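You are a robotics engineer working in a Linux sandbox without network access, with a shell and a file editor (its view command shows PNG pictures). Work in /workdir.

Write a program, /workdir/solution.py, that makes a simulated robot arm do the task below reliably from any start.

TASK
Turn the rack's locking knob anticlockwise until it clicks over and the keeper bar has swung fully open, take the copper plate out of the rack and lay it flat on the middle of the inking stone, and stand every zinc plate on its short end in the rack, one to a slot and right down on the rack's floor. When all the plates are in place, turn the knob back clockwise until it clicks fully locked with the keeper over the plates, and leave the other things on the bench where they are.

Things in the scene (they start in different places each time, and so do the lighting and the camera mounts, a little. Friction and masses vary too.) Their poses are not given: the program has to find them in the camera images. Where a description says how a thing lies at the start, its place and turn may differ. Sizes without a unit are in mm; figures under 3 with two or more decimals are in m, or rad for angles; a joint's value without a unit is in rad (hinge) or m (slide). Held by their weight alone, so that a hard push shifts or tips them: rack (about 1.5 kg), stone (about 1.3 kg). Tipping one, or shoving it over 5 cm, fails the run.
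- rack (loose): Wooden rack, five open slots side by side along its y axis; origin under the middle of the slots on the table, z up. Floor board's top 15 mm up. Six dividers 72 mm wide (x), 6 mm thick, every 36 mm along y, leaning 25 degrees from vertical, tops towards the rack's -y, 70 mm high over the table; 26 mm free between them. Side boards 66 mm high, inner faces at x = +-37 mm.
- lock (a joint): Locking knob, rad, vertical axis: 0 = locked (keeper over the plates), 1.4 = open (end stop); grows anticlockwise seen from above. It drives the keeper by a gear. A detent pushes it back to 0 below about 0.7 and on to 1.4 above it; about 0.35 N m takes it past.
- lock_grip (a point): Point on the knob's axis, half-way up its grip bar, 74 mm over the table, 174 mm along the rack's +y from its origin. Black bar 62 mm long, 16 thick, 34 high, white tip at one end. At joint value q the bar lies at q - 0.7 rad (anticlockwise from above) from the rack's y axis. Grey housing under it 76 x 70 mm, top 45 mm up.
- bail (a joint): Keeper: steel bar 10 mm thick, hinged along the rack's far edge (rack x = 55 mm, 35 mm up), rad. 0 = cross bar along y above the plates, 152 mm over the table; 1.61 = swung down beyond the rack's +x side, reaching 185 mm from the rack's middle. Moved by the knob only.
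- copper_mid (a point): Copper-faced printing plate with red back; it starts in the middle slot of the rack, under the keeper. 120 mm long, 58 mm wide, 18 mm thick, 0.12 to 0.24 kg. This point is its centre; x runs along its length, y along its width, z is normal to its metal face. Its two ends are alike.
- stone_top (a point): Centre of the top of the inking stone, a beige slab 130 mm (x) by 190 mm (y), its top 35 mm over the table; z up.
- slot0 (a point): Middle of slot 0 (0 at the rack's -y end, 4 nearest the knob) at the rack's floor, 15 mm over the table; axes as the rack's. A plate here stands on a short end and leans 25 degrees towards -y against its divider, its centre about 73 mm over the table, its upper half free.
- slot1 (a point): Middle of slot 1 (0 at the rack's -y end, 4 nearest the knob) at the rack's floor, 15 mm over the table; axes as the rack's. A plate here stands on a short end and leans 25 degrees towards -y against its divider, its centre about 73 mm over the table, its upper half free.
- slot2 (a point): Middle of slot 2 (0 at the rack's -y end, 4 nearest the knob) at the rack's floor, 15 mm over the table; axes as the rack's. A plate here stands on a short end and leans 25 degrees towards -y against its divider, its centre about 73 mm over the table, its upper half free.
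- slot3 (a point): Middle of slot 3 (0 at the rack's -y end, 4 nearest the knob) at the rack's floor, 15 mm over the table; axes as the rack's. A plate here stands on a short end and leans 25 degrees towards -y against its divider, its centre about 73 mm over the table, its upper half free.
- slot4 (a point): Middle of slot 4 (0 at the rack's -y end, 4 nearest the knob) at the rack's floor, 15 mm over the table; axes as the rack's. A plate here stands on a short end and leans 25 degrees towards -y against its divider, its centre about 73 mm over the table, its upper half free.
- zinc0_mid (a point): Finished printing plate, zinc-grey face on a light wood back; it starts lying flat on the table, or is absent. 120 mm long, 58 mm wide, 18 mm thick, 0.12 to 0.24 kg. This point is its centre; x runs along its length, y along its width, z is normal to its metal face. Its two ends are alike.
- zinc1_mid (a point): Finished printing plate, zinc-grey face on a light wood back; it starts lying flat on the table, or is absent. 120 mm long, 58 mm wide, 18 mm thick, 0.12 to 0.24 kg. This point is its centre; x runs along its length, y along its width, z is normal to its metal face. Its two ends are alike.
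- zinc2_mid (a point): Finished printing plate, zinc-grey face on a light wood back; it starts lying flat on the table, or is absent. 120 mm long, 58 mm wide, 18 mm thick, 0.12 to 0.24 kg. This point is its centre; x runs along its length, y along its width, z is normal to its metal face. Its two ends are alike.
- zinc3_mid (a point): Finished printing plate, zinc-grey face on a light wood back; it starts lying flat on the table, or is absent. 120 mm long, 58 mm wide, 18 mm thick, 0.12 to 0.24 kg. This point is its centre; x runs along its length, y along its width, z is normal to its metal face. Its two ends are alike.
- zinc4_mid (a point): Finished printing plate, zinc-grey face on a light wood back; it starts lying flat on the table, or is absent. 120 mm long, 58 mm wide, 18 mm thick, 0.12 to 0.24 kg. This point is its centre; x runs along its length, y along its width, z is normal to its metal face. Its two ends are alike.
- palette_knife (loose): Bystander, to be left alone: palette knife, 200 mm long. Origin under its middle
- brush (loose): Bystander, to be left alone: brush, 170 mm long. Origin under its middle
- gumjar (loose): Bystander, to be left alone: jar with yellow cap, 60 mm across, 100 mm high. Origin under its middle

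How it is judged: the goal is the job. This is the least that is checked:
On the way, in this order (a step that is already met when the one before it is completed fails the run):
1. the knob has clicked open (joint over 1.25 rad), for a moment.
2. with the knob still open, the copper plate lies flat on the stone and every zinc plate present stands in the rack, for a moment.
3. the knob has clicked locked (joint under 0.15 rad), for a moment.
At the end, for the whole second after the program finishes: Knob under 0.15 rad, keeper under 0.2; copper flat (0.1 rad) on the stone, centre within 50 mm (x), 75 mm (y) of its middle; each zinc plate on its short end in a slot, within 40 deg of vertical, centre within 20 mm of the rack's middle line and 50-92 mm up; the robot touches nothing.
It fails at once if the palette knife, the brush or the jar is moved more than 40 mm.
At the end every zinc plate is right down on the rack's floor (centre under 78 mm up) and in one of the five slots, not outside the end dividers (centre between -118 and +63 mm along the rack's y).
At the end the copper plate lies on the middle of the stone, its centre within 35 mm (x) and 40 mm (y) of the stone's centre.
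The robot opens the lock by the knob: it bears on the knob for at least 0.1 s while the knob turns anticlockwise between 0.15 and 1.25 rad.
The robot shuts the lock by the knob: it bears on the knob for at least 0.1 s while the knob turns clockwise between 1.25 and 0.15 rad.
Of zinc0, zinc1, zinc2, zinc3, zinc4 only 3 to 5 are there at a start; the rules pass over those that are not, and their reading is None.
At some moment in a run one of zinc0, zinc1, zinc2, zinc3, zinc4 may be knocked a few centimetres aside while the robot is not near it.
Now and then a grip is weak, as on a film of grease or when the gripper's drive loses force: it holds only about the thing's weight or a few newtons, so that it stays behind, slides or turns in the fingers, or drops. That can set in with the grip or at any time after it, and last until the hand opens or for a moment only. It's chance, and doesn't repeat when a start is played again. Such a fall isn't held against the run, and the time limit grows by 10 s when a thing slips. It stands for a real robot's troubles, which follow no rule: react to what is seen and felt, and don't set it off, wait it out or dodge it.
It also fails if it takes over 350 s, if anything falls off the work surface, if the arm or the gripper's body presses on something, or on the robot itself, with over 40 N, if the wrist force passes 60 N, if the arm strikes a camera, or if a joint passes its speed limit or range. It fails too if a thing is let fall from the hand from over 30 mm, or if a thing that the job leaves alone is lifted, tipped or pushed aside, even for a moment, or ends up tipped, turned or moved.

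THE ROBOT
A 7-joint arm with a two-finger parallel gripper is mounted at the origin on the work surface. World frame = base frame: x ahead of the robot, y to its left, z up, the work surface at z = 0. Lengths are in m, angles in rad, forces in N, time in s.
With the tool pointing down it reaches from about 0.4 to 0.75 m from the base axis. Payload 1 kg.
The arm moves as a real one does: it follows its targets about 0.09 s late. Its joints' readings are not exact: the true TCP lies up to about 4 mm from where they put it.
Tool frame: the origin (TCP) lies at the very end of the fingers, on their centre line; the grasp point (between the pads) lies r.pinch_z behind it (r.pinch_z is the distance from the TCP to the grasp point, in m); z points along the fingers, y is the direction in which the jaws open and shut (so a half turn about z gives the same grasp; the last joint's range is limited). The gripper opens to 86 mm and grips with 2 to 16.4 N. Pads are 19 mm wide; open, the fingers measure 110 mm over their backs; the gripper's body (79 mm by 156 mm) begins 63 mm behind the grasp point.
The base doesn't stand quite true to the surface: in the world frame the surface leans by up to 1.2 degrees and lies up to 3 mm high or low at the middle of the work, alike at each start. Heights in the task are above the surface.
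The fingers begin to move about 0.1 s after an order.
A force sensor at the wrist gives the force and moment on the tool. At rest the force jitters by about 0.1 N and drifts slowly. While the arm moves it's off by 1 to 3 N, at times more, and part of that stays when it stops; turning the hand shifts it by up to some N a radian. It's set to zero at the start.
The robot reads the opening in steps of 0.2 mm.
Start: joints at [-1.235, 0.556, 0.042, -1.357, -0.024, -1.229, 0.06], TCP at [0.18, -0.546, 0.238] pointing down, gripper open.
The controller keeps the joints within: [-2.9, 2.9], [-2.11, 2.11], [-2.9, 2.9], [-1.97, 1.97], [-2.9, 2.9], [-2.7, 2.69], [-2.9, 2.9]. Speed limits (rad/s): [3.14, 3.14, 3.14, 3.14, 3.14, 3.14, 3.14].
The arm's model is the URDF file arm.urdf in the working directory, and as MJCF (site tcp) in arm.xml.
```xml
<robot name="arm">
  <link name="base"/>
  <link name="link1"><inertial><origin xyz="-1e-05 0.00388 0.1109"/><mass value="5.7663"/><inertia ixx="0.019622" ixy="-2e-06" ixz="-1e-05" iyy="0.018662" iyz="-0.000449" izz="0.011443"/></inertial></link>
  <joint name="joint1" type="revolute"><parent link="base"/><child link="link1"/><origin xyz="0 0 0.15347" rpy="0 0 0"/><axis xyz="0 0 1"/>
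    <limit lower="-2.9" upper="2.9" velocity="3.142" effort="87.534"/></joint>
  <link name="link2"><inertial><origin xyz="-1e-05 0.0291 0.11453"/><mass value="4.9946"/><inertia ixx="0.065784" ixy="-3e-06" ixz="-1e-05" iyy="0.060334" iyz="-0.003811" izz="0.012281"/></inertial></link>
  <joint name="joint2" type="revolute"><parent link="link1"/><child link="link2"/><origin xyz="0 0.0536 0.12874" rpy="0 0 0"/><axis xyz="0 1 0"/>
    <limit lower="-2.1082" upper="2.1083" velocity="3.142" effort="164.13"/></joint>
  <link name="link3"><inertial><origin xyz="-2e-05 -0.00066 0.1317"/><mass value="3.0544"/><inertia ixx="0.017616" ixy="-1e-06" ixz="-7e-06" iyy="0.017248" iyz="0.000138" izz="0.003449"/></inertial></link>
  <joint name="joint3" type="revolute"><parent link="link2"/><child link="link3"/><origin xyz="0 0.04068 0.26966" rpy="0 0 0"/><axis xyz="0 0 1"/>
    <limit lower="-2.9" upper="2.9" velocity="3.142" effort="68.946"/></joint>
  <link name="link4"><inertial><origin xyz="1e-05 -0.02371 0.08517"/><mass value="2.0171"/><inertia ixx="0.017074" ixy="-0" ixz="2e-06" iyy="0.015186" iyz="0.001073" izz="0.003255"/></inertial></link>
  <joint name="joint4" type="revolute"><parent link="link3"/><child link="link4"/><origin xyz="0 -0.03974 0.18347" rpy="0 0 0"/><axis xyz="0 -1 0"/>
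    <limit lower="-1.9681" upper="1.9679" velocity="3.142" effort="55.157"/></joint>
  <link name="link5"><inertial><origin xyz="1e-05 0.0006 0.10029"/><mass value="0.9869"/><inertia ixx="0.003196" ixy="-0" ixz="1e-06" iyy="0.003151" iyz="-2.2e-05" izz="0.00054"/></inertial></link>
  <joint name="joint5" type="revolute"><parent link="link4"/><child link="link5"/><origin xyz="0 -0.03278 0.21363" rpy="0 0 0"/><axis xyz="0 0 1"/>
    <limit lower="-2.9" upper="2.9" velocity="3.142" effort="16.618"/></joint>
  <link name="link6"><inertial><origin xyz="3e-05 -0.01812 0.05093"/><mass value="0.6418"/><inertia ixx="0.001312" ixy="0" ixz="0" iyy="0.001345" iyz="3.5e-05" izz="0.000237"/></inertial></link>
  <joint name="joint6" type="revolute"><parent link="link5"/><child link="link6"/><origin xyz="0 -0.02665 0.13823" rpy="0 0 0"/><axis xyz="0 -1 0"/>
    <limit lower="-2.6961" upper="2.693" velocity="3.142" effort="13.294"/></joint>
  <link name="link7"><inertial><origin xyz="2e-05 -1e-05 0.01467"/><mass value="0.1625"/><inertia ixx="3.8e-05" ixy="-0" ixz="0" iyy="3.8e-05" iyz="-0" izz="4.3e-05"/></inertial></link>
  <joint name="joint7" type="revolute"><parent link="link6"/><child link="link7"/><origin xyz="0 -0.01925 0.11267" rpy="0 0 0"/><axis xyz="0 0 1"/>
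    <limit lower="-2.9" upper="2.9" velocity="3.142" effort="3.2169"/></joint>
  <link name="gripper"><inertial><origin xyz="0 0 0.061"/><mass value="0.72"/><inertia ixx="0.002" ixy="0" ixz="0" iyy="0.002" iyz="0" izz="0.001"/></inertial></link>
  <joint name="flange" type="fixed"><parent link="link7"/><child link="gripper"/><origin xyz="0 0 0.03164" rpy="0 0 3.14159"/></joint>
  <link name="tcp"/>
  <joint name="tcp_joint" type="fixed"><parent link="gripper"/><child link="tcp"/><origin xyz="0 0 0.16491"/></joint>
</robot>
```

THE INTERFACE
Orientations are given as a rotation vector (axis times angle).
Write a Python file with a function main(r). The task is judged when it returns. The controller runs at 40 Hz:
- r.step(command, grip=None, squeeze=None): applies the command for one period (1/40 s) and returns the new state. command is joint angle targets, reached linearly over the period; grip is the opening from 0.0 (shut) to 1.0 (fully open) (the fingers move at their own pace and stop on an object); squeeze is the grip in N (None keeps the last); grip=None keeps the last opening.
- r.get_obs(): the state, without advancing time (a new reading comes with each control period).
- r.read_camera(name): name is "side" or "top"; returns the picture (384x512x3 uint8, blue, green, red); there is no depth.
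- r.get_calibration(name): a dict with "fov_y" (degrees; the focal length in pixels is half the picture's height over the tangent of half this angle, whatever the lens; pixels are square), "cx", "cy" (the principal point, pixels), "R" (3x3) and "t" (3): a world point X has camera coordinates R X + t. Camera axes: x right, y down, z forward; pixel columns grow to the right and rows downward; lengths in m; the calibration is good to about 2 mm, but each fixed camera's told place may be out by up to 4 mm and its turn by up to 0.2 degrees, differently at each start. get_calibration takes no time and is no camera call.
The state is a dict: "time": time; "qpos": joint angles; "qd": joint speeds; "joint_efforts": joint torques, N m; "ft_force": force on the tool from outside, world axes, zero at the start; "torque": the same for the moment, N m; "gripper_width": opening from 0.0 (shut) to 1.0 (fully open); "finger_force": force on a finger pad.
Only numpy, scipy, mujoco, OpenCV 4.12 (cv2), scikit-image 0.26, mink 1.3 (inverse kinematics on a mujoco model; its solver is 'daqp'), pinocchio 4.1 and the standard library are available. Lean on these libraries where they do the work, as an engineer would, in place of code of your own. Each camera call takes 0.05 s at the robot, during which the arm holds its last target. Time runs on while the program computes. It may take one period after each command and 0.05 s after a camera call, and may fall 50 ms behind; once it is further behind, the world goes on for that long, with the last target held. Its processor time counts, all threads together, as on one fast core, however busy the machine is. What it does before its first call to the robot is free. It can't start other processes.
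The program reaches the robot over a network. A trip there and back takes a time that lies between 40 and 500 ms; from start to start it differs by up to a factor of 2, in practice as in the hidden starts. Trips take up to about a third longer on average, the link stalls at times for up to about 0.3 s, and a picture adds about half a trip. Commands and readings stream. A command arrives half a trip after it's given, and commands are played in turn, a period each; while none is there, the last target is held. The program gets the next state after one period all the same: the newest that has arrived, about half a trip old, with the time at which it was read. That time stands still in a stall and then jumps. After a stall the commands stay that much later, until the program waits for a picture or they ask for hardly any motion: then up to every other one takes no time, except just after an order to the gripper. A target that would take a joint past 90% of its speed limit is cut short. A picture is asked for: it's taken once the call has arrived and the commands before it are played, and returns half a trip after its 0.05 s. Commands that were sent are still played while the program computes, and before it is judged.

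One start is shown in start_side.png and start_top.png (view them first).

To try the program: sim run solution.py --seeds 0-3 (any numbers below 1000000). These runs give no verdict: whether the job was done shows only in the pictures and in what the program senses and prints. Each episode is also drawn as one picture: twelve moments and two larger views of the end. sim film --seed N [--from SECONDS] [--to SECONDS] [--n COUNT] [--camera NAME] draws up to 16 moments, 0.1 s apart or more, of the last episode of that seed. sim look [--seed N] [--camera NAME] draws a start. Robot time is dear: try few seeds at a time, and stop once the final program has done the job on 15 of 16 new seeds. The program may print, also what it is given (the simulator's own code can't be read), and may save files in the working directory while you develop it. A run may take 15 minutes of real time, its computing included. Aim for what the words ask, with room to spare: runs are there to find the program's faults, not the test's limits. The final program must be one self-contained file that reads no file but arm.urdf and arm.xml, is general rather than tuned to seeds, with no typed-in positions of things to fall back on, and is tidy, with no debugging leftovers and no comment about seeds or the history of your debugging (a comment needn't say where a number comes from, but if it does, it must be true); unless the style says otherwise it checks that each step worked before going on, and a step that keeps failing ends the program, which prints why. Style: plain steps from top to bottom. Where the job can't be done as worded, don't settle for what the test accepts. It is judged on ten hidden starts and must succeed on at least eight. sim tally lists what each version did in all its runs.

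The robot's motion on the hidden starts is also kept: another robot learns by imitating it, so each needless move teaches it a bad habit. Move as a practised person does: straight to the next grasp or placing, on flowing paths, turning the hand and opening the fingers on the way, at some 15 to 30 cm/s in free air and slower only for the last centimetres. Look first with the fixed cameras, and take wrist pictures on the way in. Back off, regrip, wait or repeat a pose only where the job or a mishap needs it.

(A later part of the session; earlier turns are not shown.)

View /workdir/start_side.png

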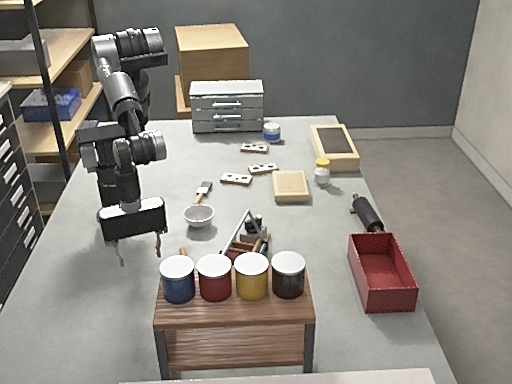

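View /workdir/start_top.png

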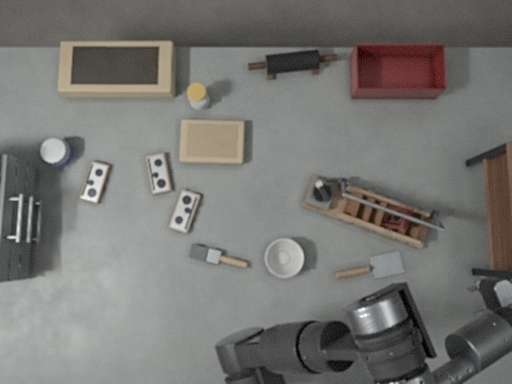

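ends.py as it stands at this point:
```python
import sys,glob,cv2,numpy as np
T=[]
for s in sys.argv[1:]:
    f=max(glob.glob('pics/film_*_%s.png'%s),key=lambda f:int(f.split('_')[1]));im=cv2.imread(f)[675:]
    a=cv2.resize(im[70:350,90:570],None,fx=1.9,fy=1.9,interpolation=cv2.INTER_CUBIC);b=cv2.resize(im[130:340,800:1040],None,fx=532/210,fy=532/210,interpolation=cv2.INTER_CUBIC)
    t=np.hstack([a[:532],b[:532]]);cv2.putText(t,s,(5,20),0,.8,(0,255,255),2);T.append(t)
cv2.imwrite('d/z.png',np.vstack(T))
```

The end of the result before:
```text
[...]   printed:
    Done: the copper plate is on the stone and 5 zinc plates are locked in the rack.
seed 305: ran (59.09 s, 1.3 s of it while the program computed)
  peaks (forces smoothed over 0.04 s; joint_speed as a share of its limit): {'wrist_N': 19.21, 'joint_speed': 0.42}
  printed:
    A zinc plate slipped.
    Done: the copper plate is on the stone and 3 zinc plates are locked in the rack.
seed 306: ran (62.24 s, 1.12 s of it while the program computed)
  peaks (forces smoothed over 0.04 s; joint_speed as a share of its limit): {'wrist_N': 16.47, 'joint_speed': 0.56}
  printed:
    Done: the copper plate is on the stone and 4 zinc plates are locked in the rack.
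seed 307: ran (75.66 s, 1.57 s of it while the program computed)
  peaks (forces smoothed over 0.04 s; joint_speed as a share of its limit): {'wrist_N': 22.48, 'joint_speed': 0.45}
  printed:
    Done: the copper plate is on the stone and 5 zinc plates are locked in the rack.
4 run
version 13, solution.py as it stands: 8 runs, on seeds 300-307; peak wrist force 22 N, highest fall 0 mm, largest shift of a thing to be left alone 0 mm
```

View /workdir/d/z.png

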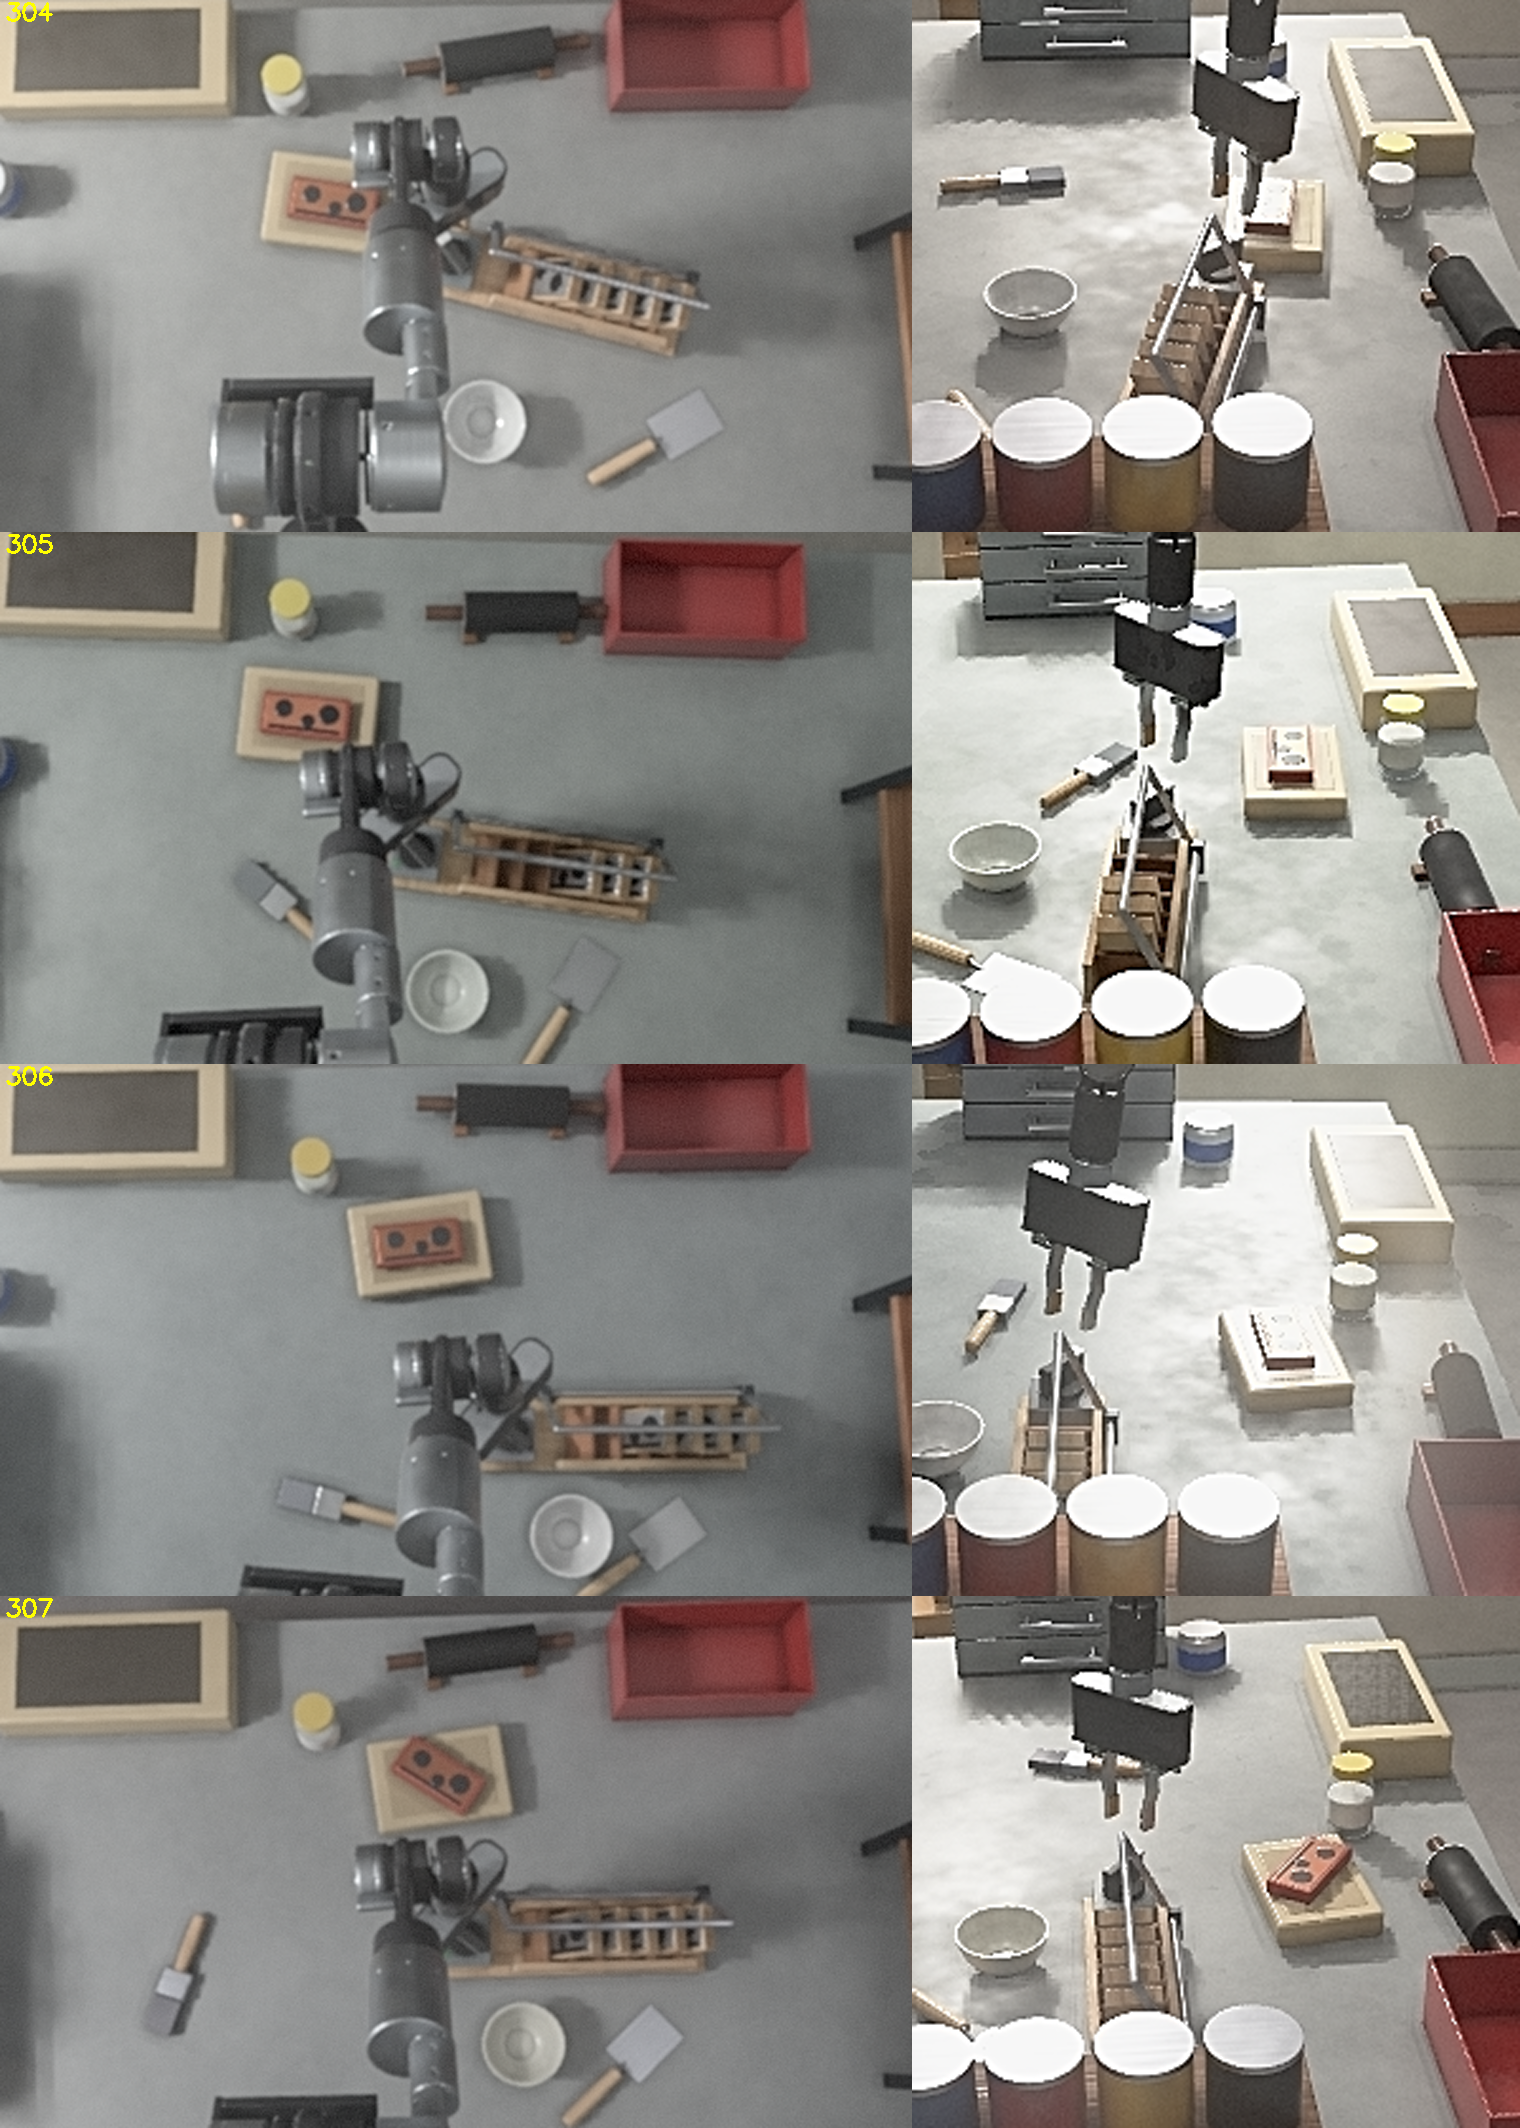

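```bash
cd /workdir && sim run solution.py --seeds 308-311 | grep -v drawn; python ends.py 308 309 310 311; sim tally | tail -1
```

View /workdir/d/z.png

```text
seed 308: ran (65.48 s, 1.31 s of it while the program computed)
  peaks (forces smoothed over 0.04 s; joint_speed as a share of its limit): {'wrist_N': 16.86, 'joint_speed': 0.45}
  printed:
    Done: the copper plate is on the stone and 4 zinc plates are locked in the rack.
seed 309: ran (58.28 s, 1.13 s of it while the program computed)
  peaks (forces smoothed over 0.04 s; joint_speed as a share of its limit): {'wrist_N': 22.69, 'joint_speed': 0.45}
  printed:
    Done: the copper plate is on the stone and 3 zinc plates are locked in the rack.
seed 310: ran (54.56 s, 1.22 s of it while the program computed)
  peaks (forces smoothed over 0.04 s; joint_speed as a share of its limit): {'wrist_N': 19.8, 'joint_speed': 0.44}
  printed:
    Done: the copper plate is on the stone and 3 zinc plates are locked in the rack.
seed 311: ran (100.63 s, 3.08 s of it while the program computed)
  peaks (forces smoothed over 0.04 s; joint_speed as a share of its limit): {'wrist_N': 19.46, 'joint_speed': 0.45}
  printed:
    A zinc plate slipped.
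    The fingers missed a plate.
    Done: the copper plate is on the stone and 5 zinc plates are locked in the rack.
4 run
version 13, solution.py as it stands: 12 runs, on seeds 300-311; peak wrist force 23 N, highest fall 0 mm, largest shift of a thing to be left alone 31 mm
```

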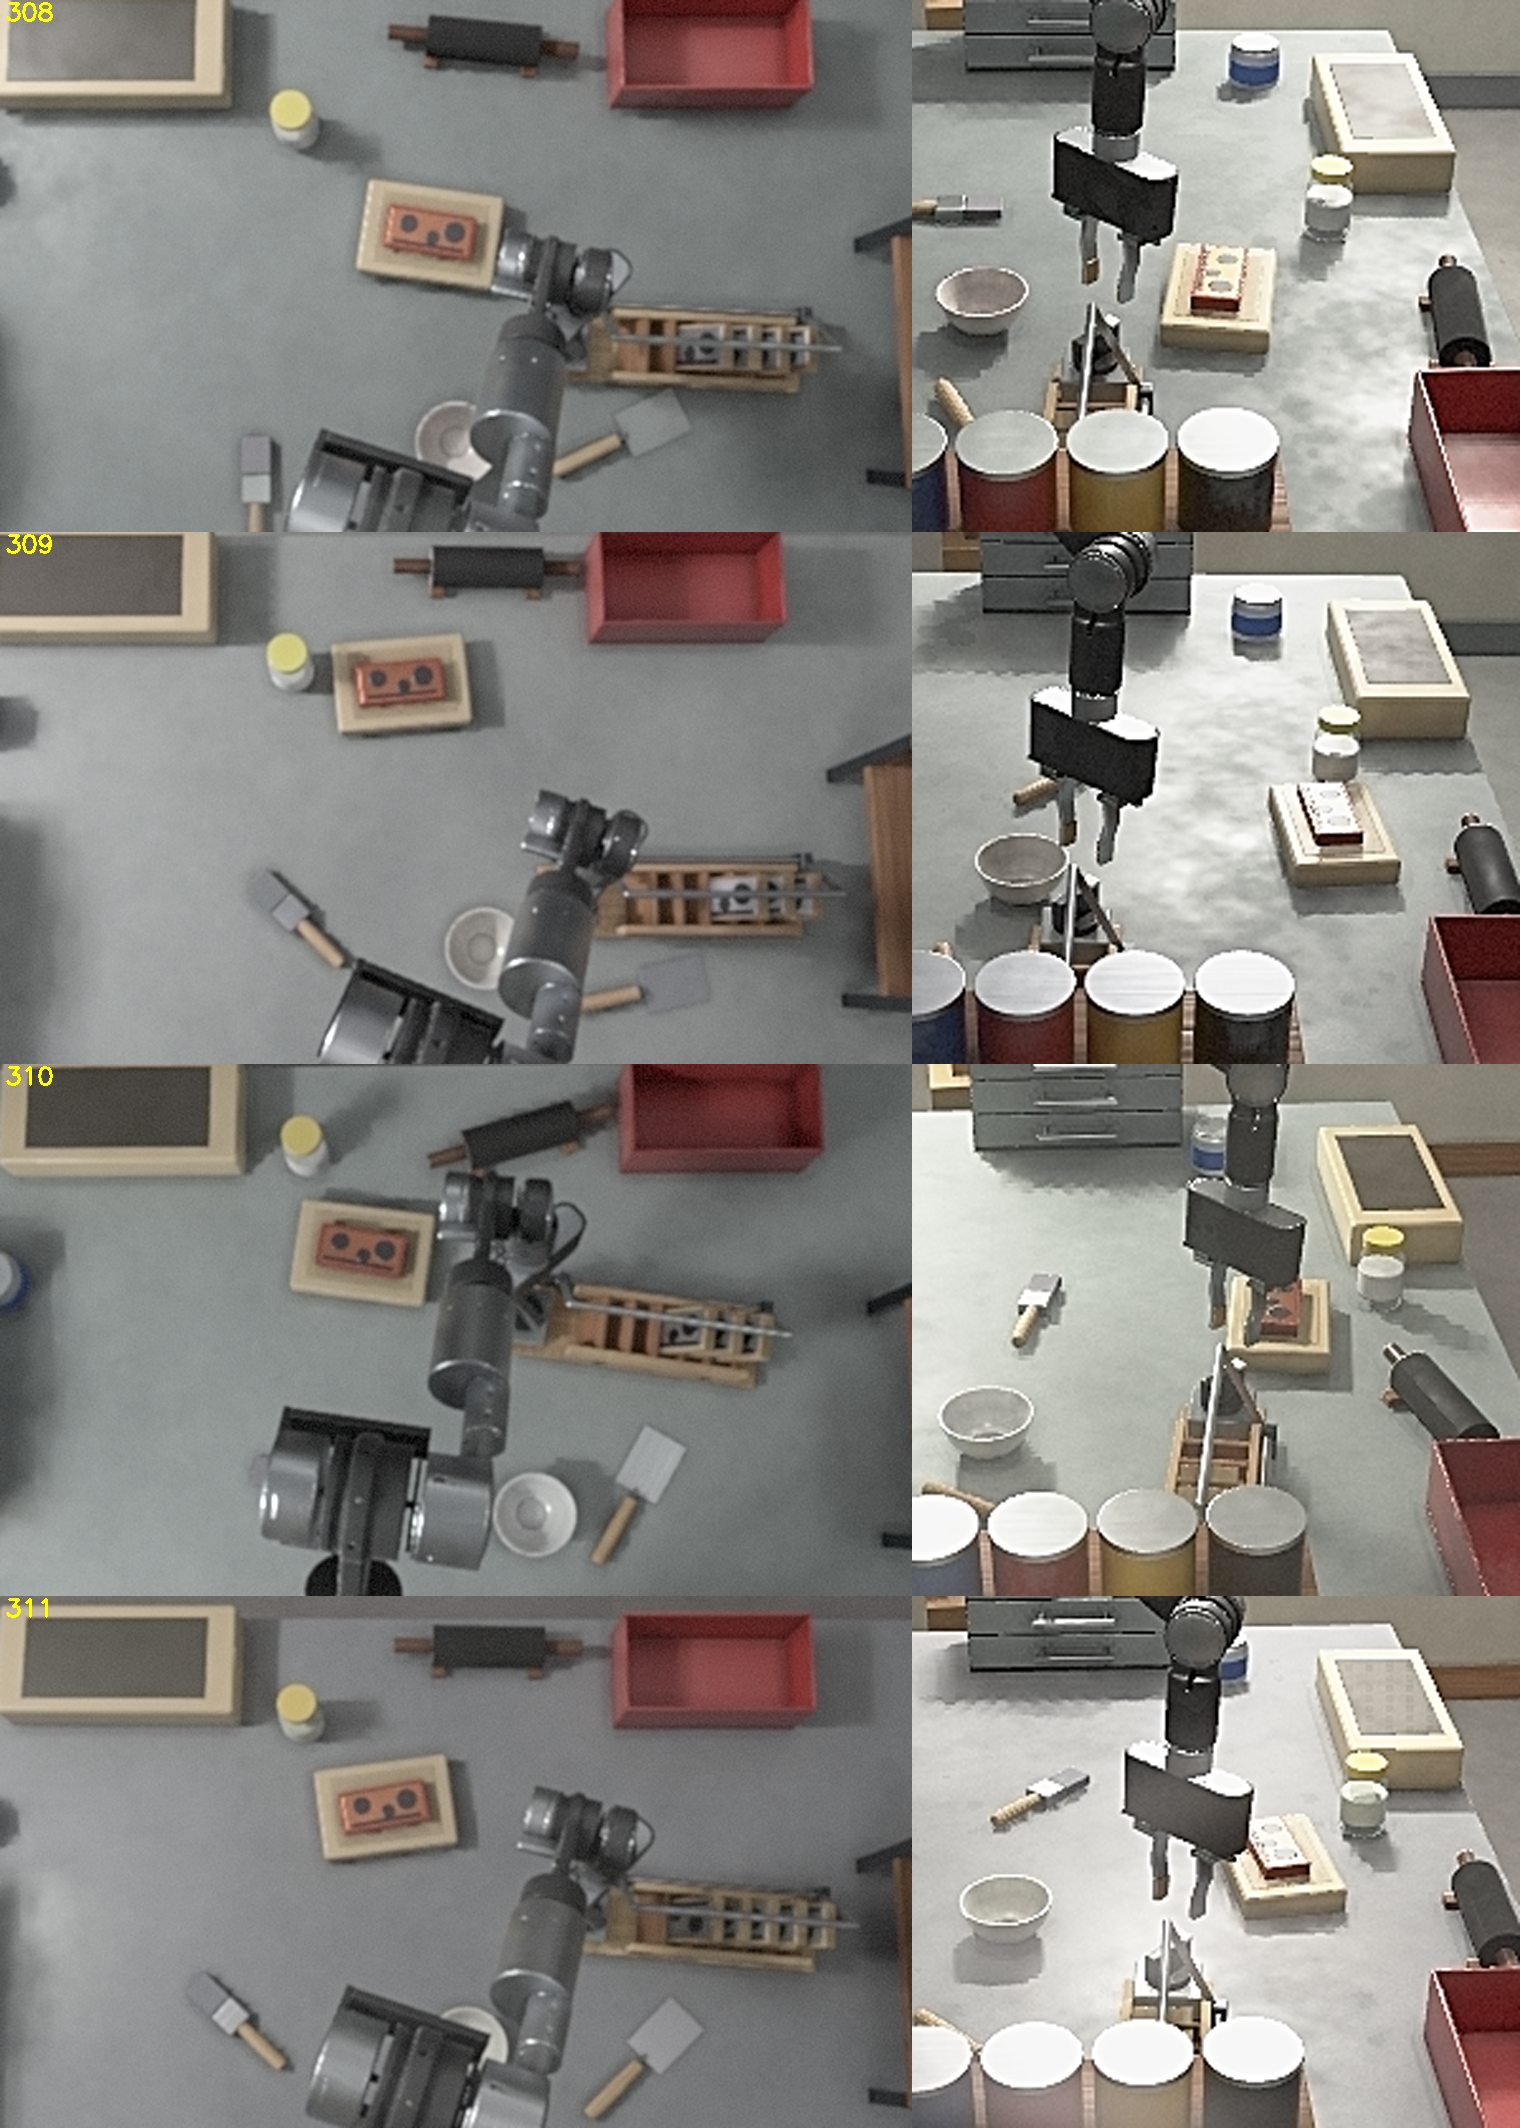

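```bash
cd /workdir && for s in 308 309 310 311; do sim film --seed $s --n 2 --camera top; done; sim film --seed 311 --n 16 --camera top
```

```text
picture: /workdir/pics/part_2_308.png
picture: /workdir/pics/part_3_309.png
picture: /workdir/pics/part_4_310.png
picture: /workdir/pics/part_5_311.png
picture: /workdir/pics/part_6_311.png
```

```bash
cd /workdir && python -c "
import cv2,numpy as np
T=[cv2.imread('pics/part_%d_%d.png'%(i+2,308+i)) for i in range(4)];print(T[0].shape)
cv2.imwrite('d/z.png',np.vstack(T))"
```

View /workdir/d/z.png

View /workdir/pics/part_6_311.png

```text
(450, 1200, 3)
```

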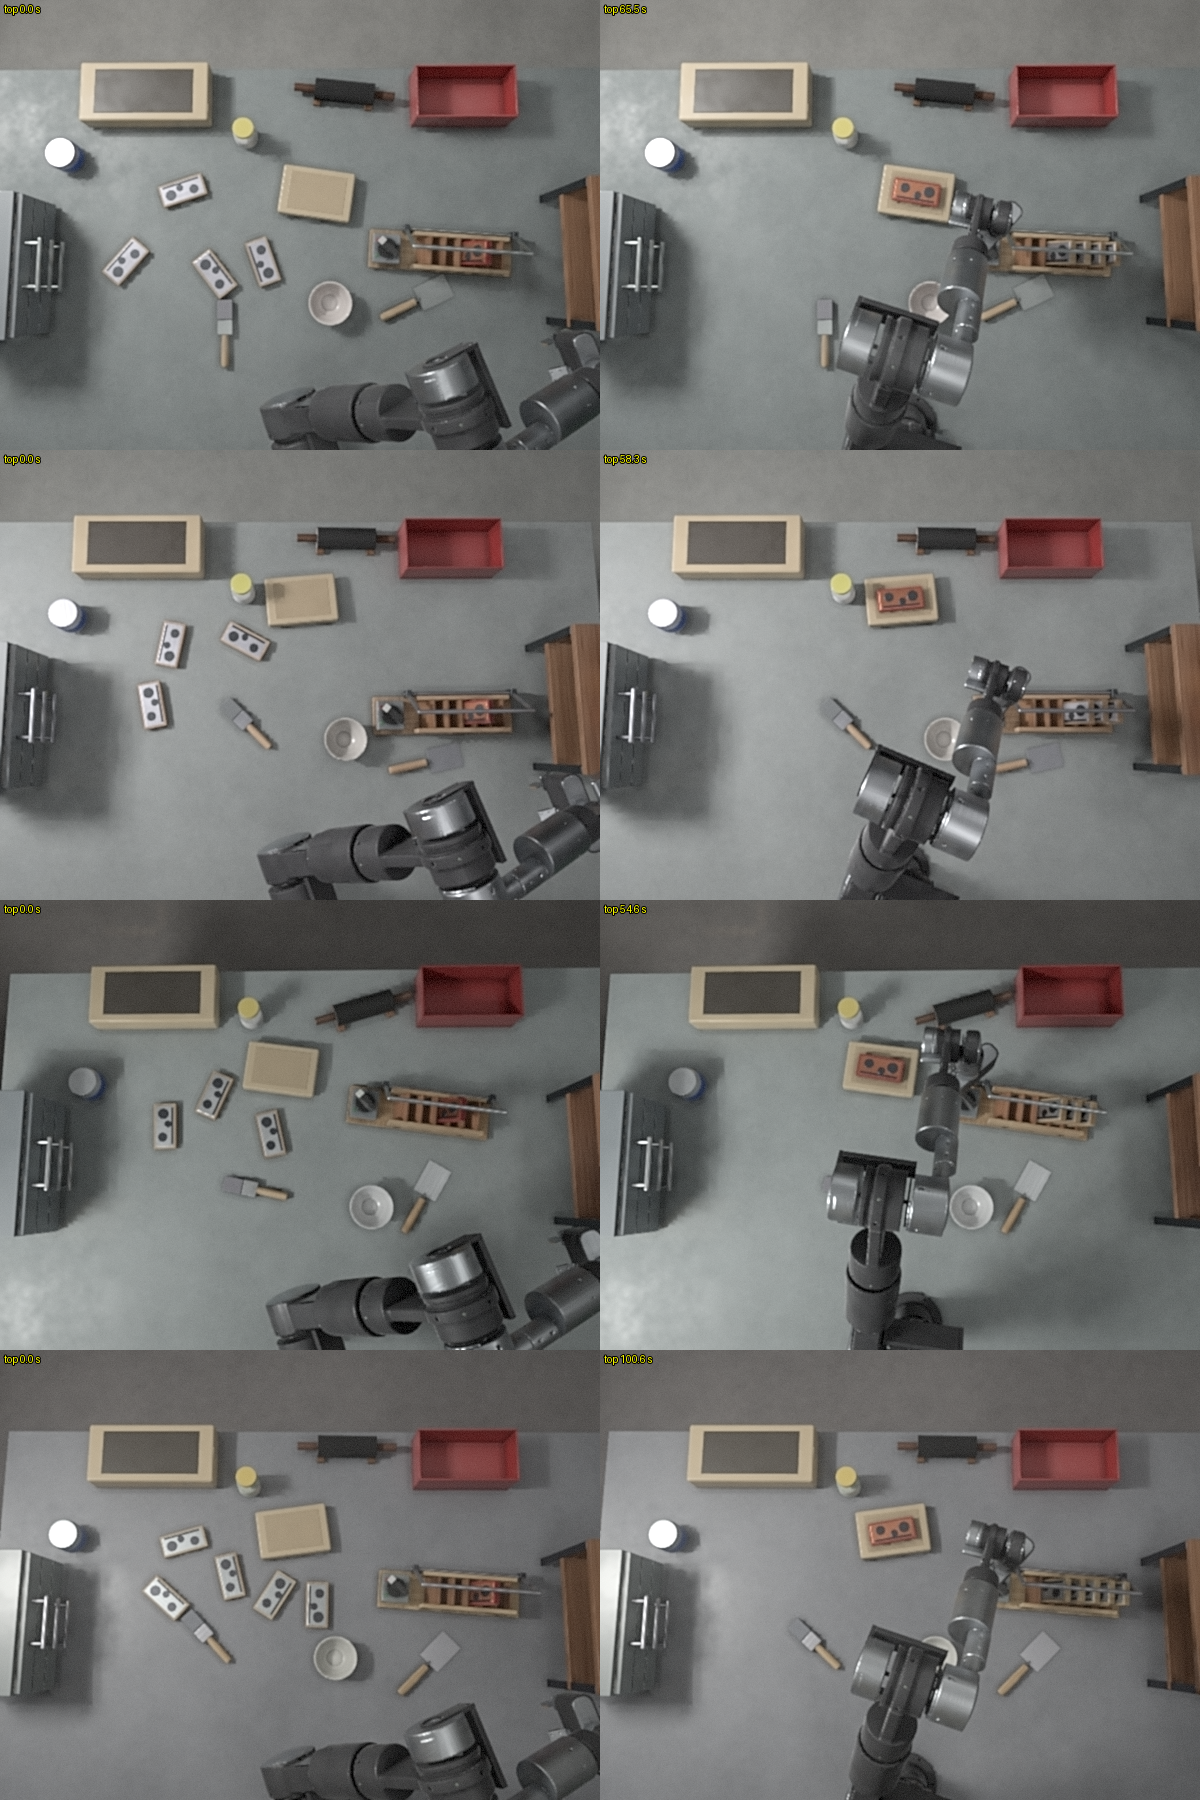

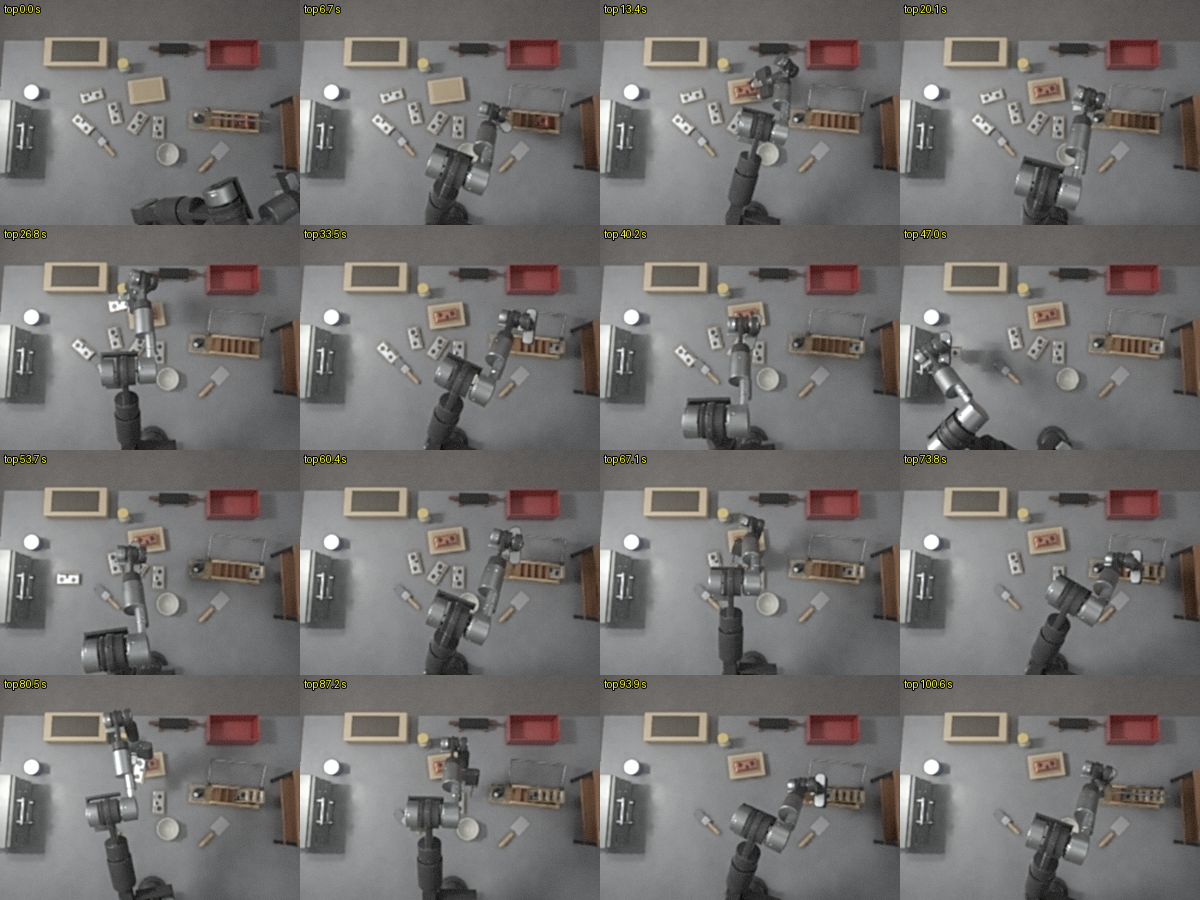

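```bash
cd /workdir && sim film --seed 311 --from 33 --to 48 --n 16 --camera top; sim film --seed 311 --from 40.5 --to 45 --n 9 --camera side; sim look --seed 311 --camera top
```

```text
picture: /workdir/pics/part_7_311.png
picture: /workdir/pics/part_8_311.png
picture: /workdir/pics/look_139.png
```

View /workdir/pics/part_7_311.png

View /workdir/pics/part_8_311.png

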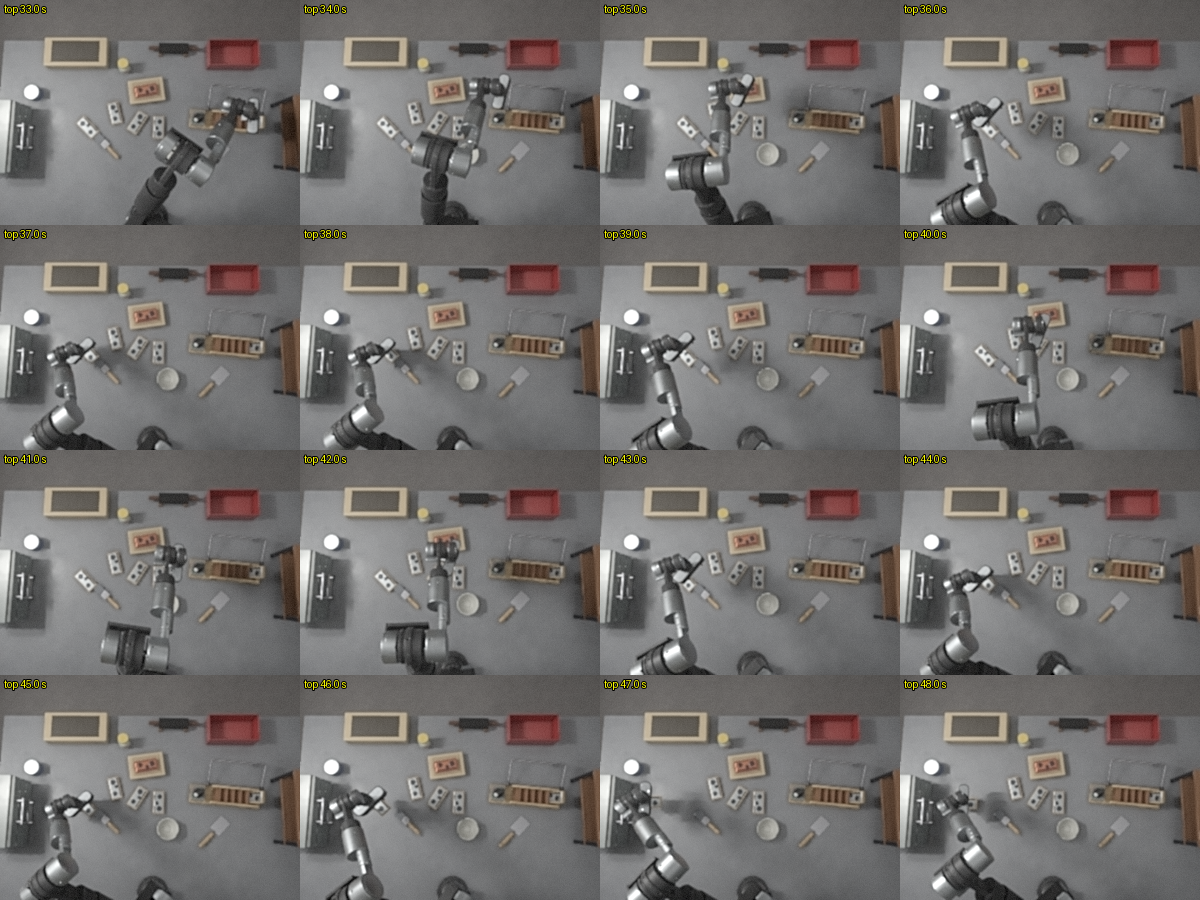

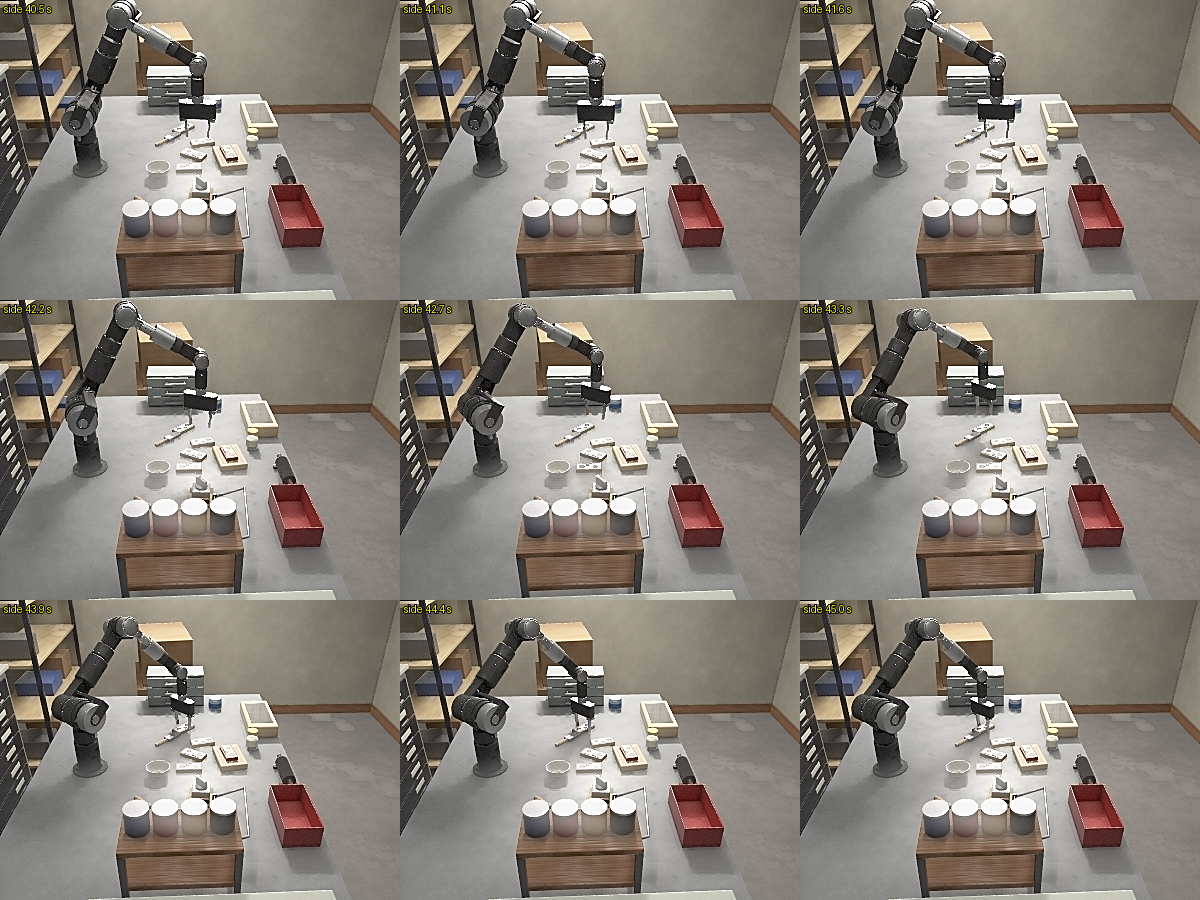

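```bash
cd /workdir && sim film --seed 311 --from 26.5 --to 33.5 --n 16 --camera top; python - <<'E'
import cv2,numpy as np,glob
im=cv2.imread(sorted(glob.glob('/workdir/pics/part_9_311.png'))[0]);T=[]
for r in range(4):
  for c in range(4):
    t=im[r*225:(r+1)*225,c*300:(c+1)*300];z=cv2.resize(t[70:180,55:200],None,fx=3,fy=3,interpolation=cv2.INTER_CUBIC);z[:14,:70]=t[:14,:70]
    cv2.drawMarker(z,(int((116-55)*3),int((156-70)*3)),(0,0,255),0,10);T.append(z)
cv2.imwrite('/workdir/d/z.png',np.vstack([np.hstack(T[i:i+4]) for i in range(0,16,4)]))
E
```

View /workdir/d/z.png

```text
picture: /workdir/pics/part_9_311.png
```

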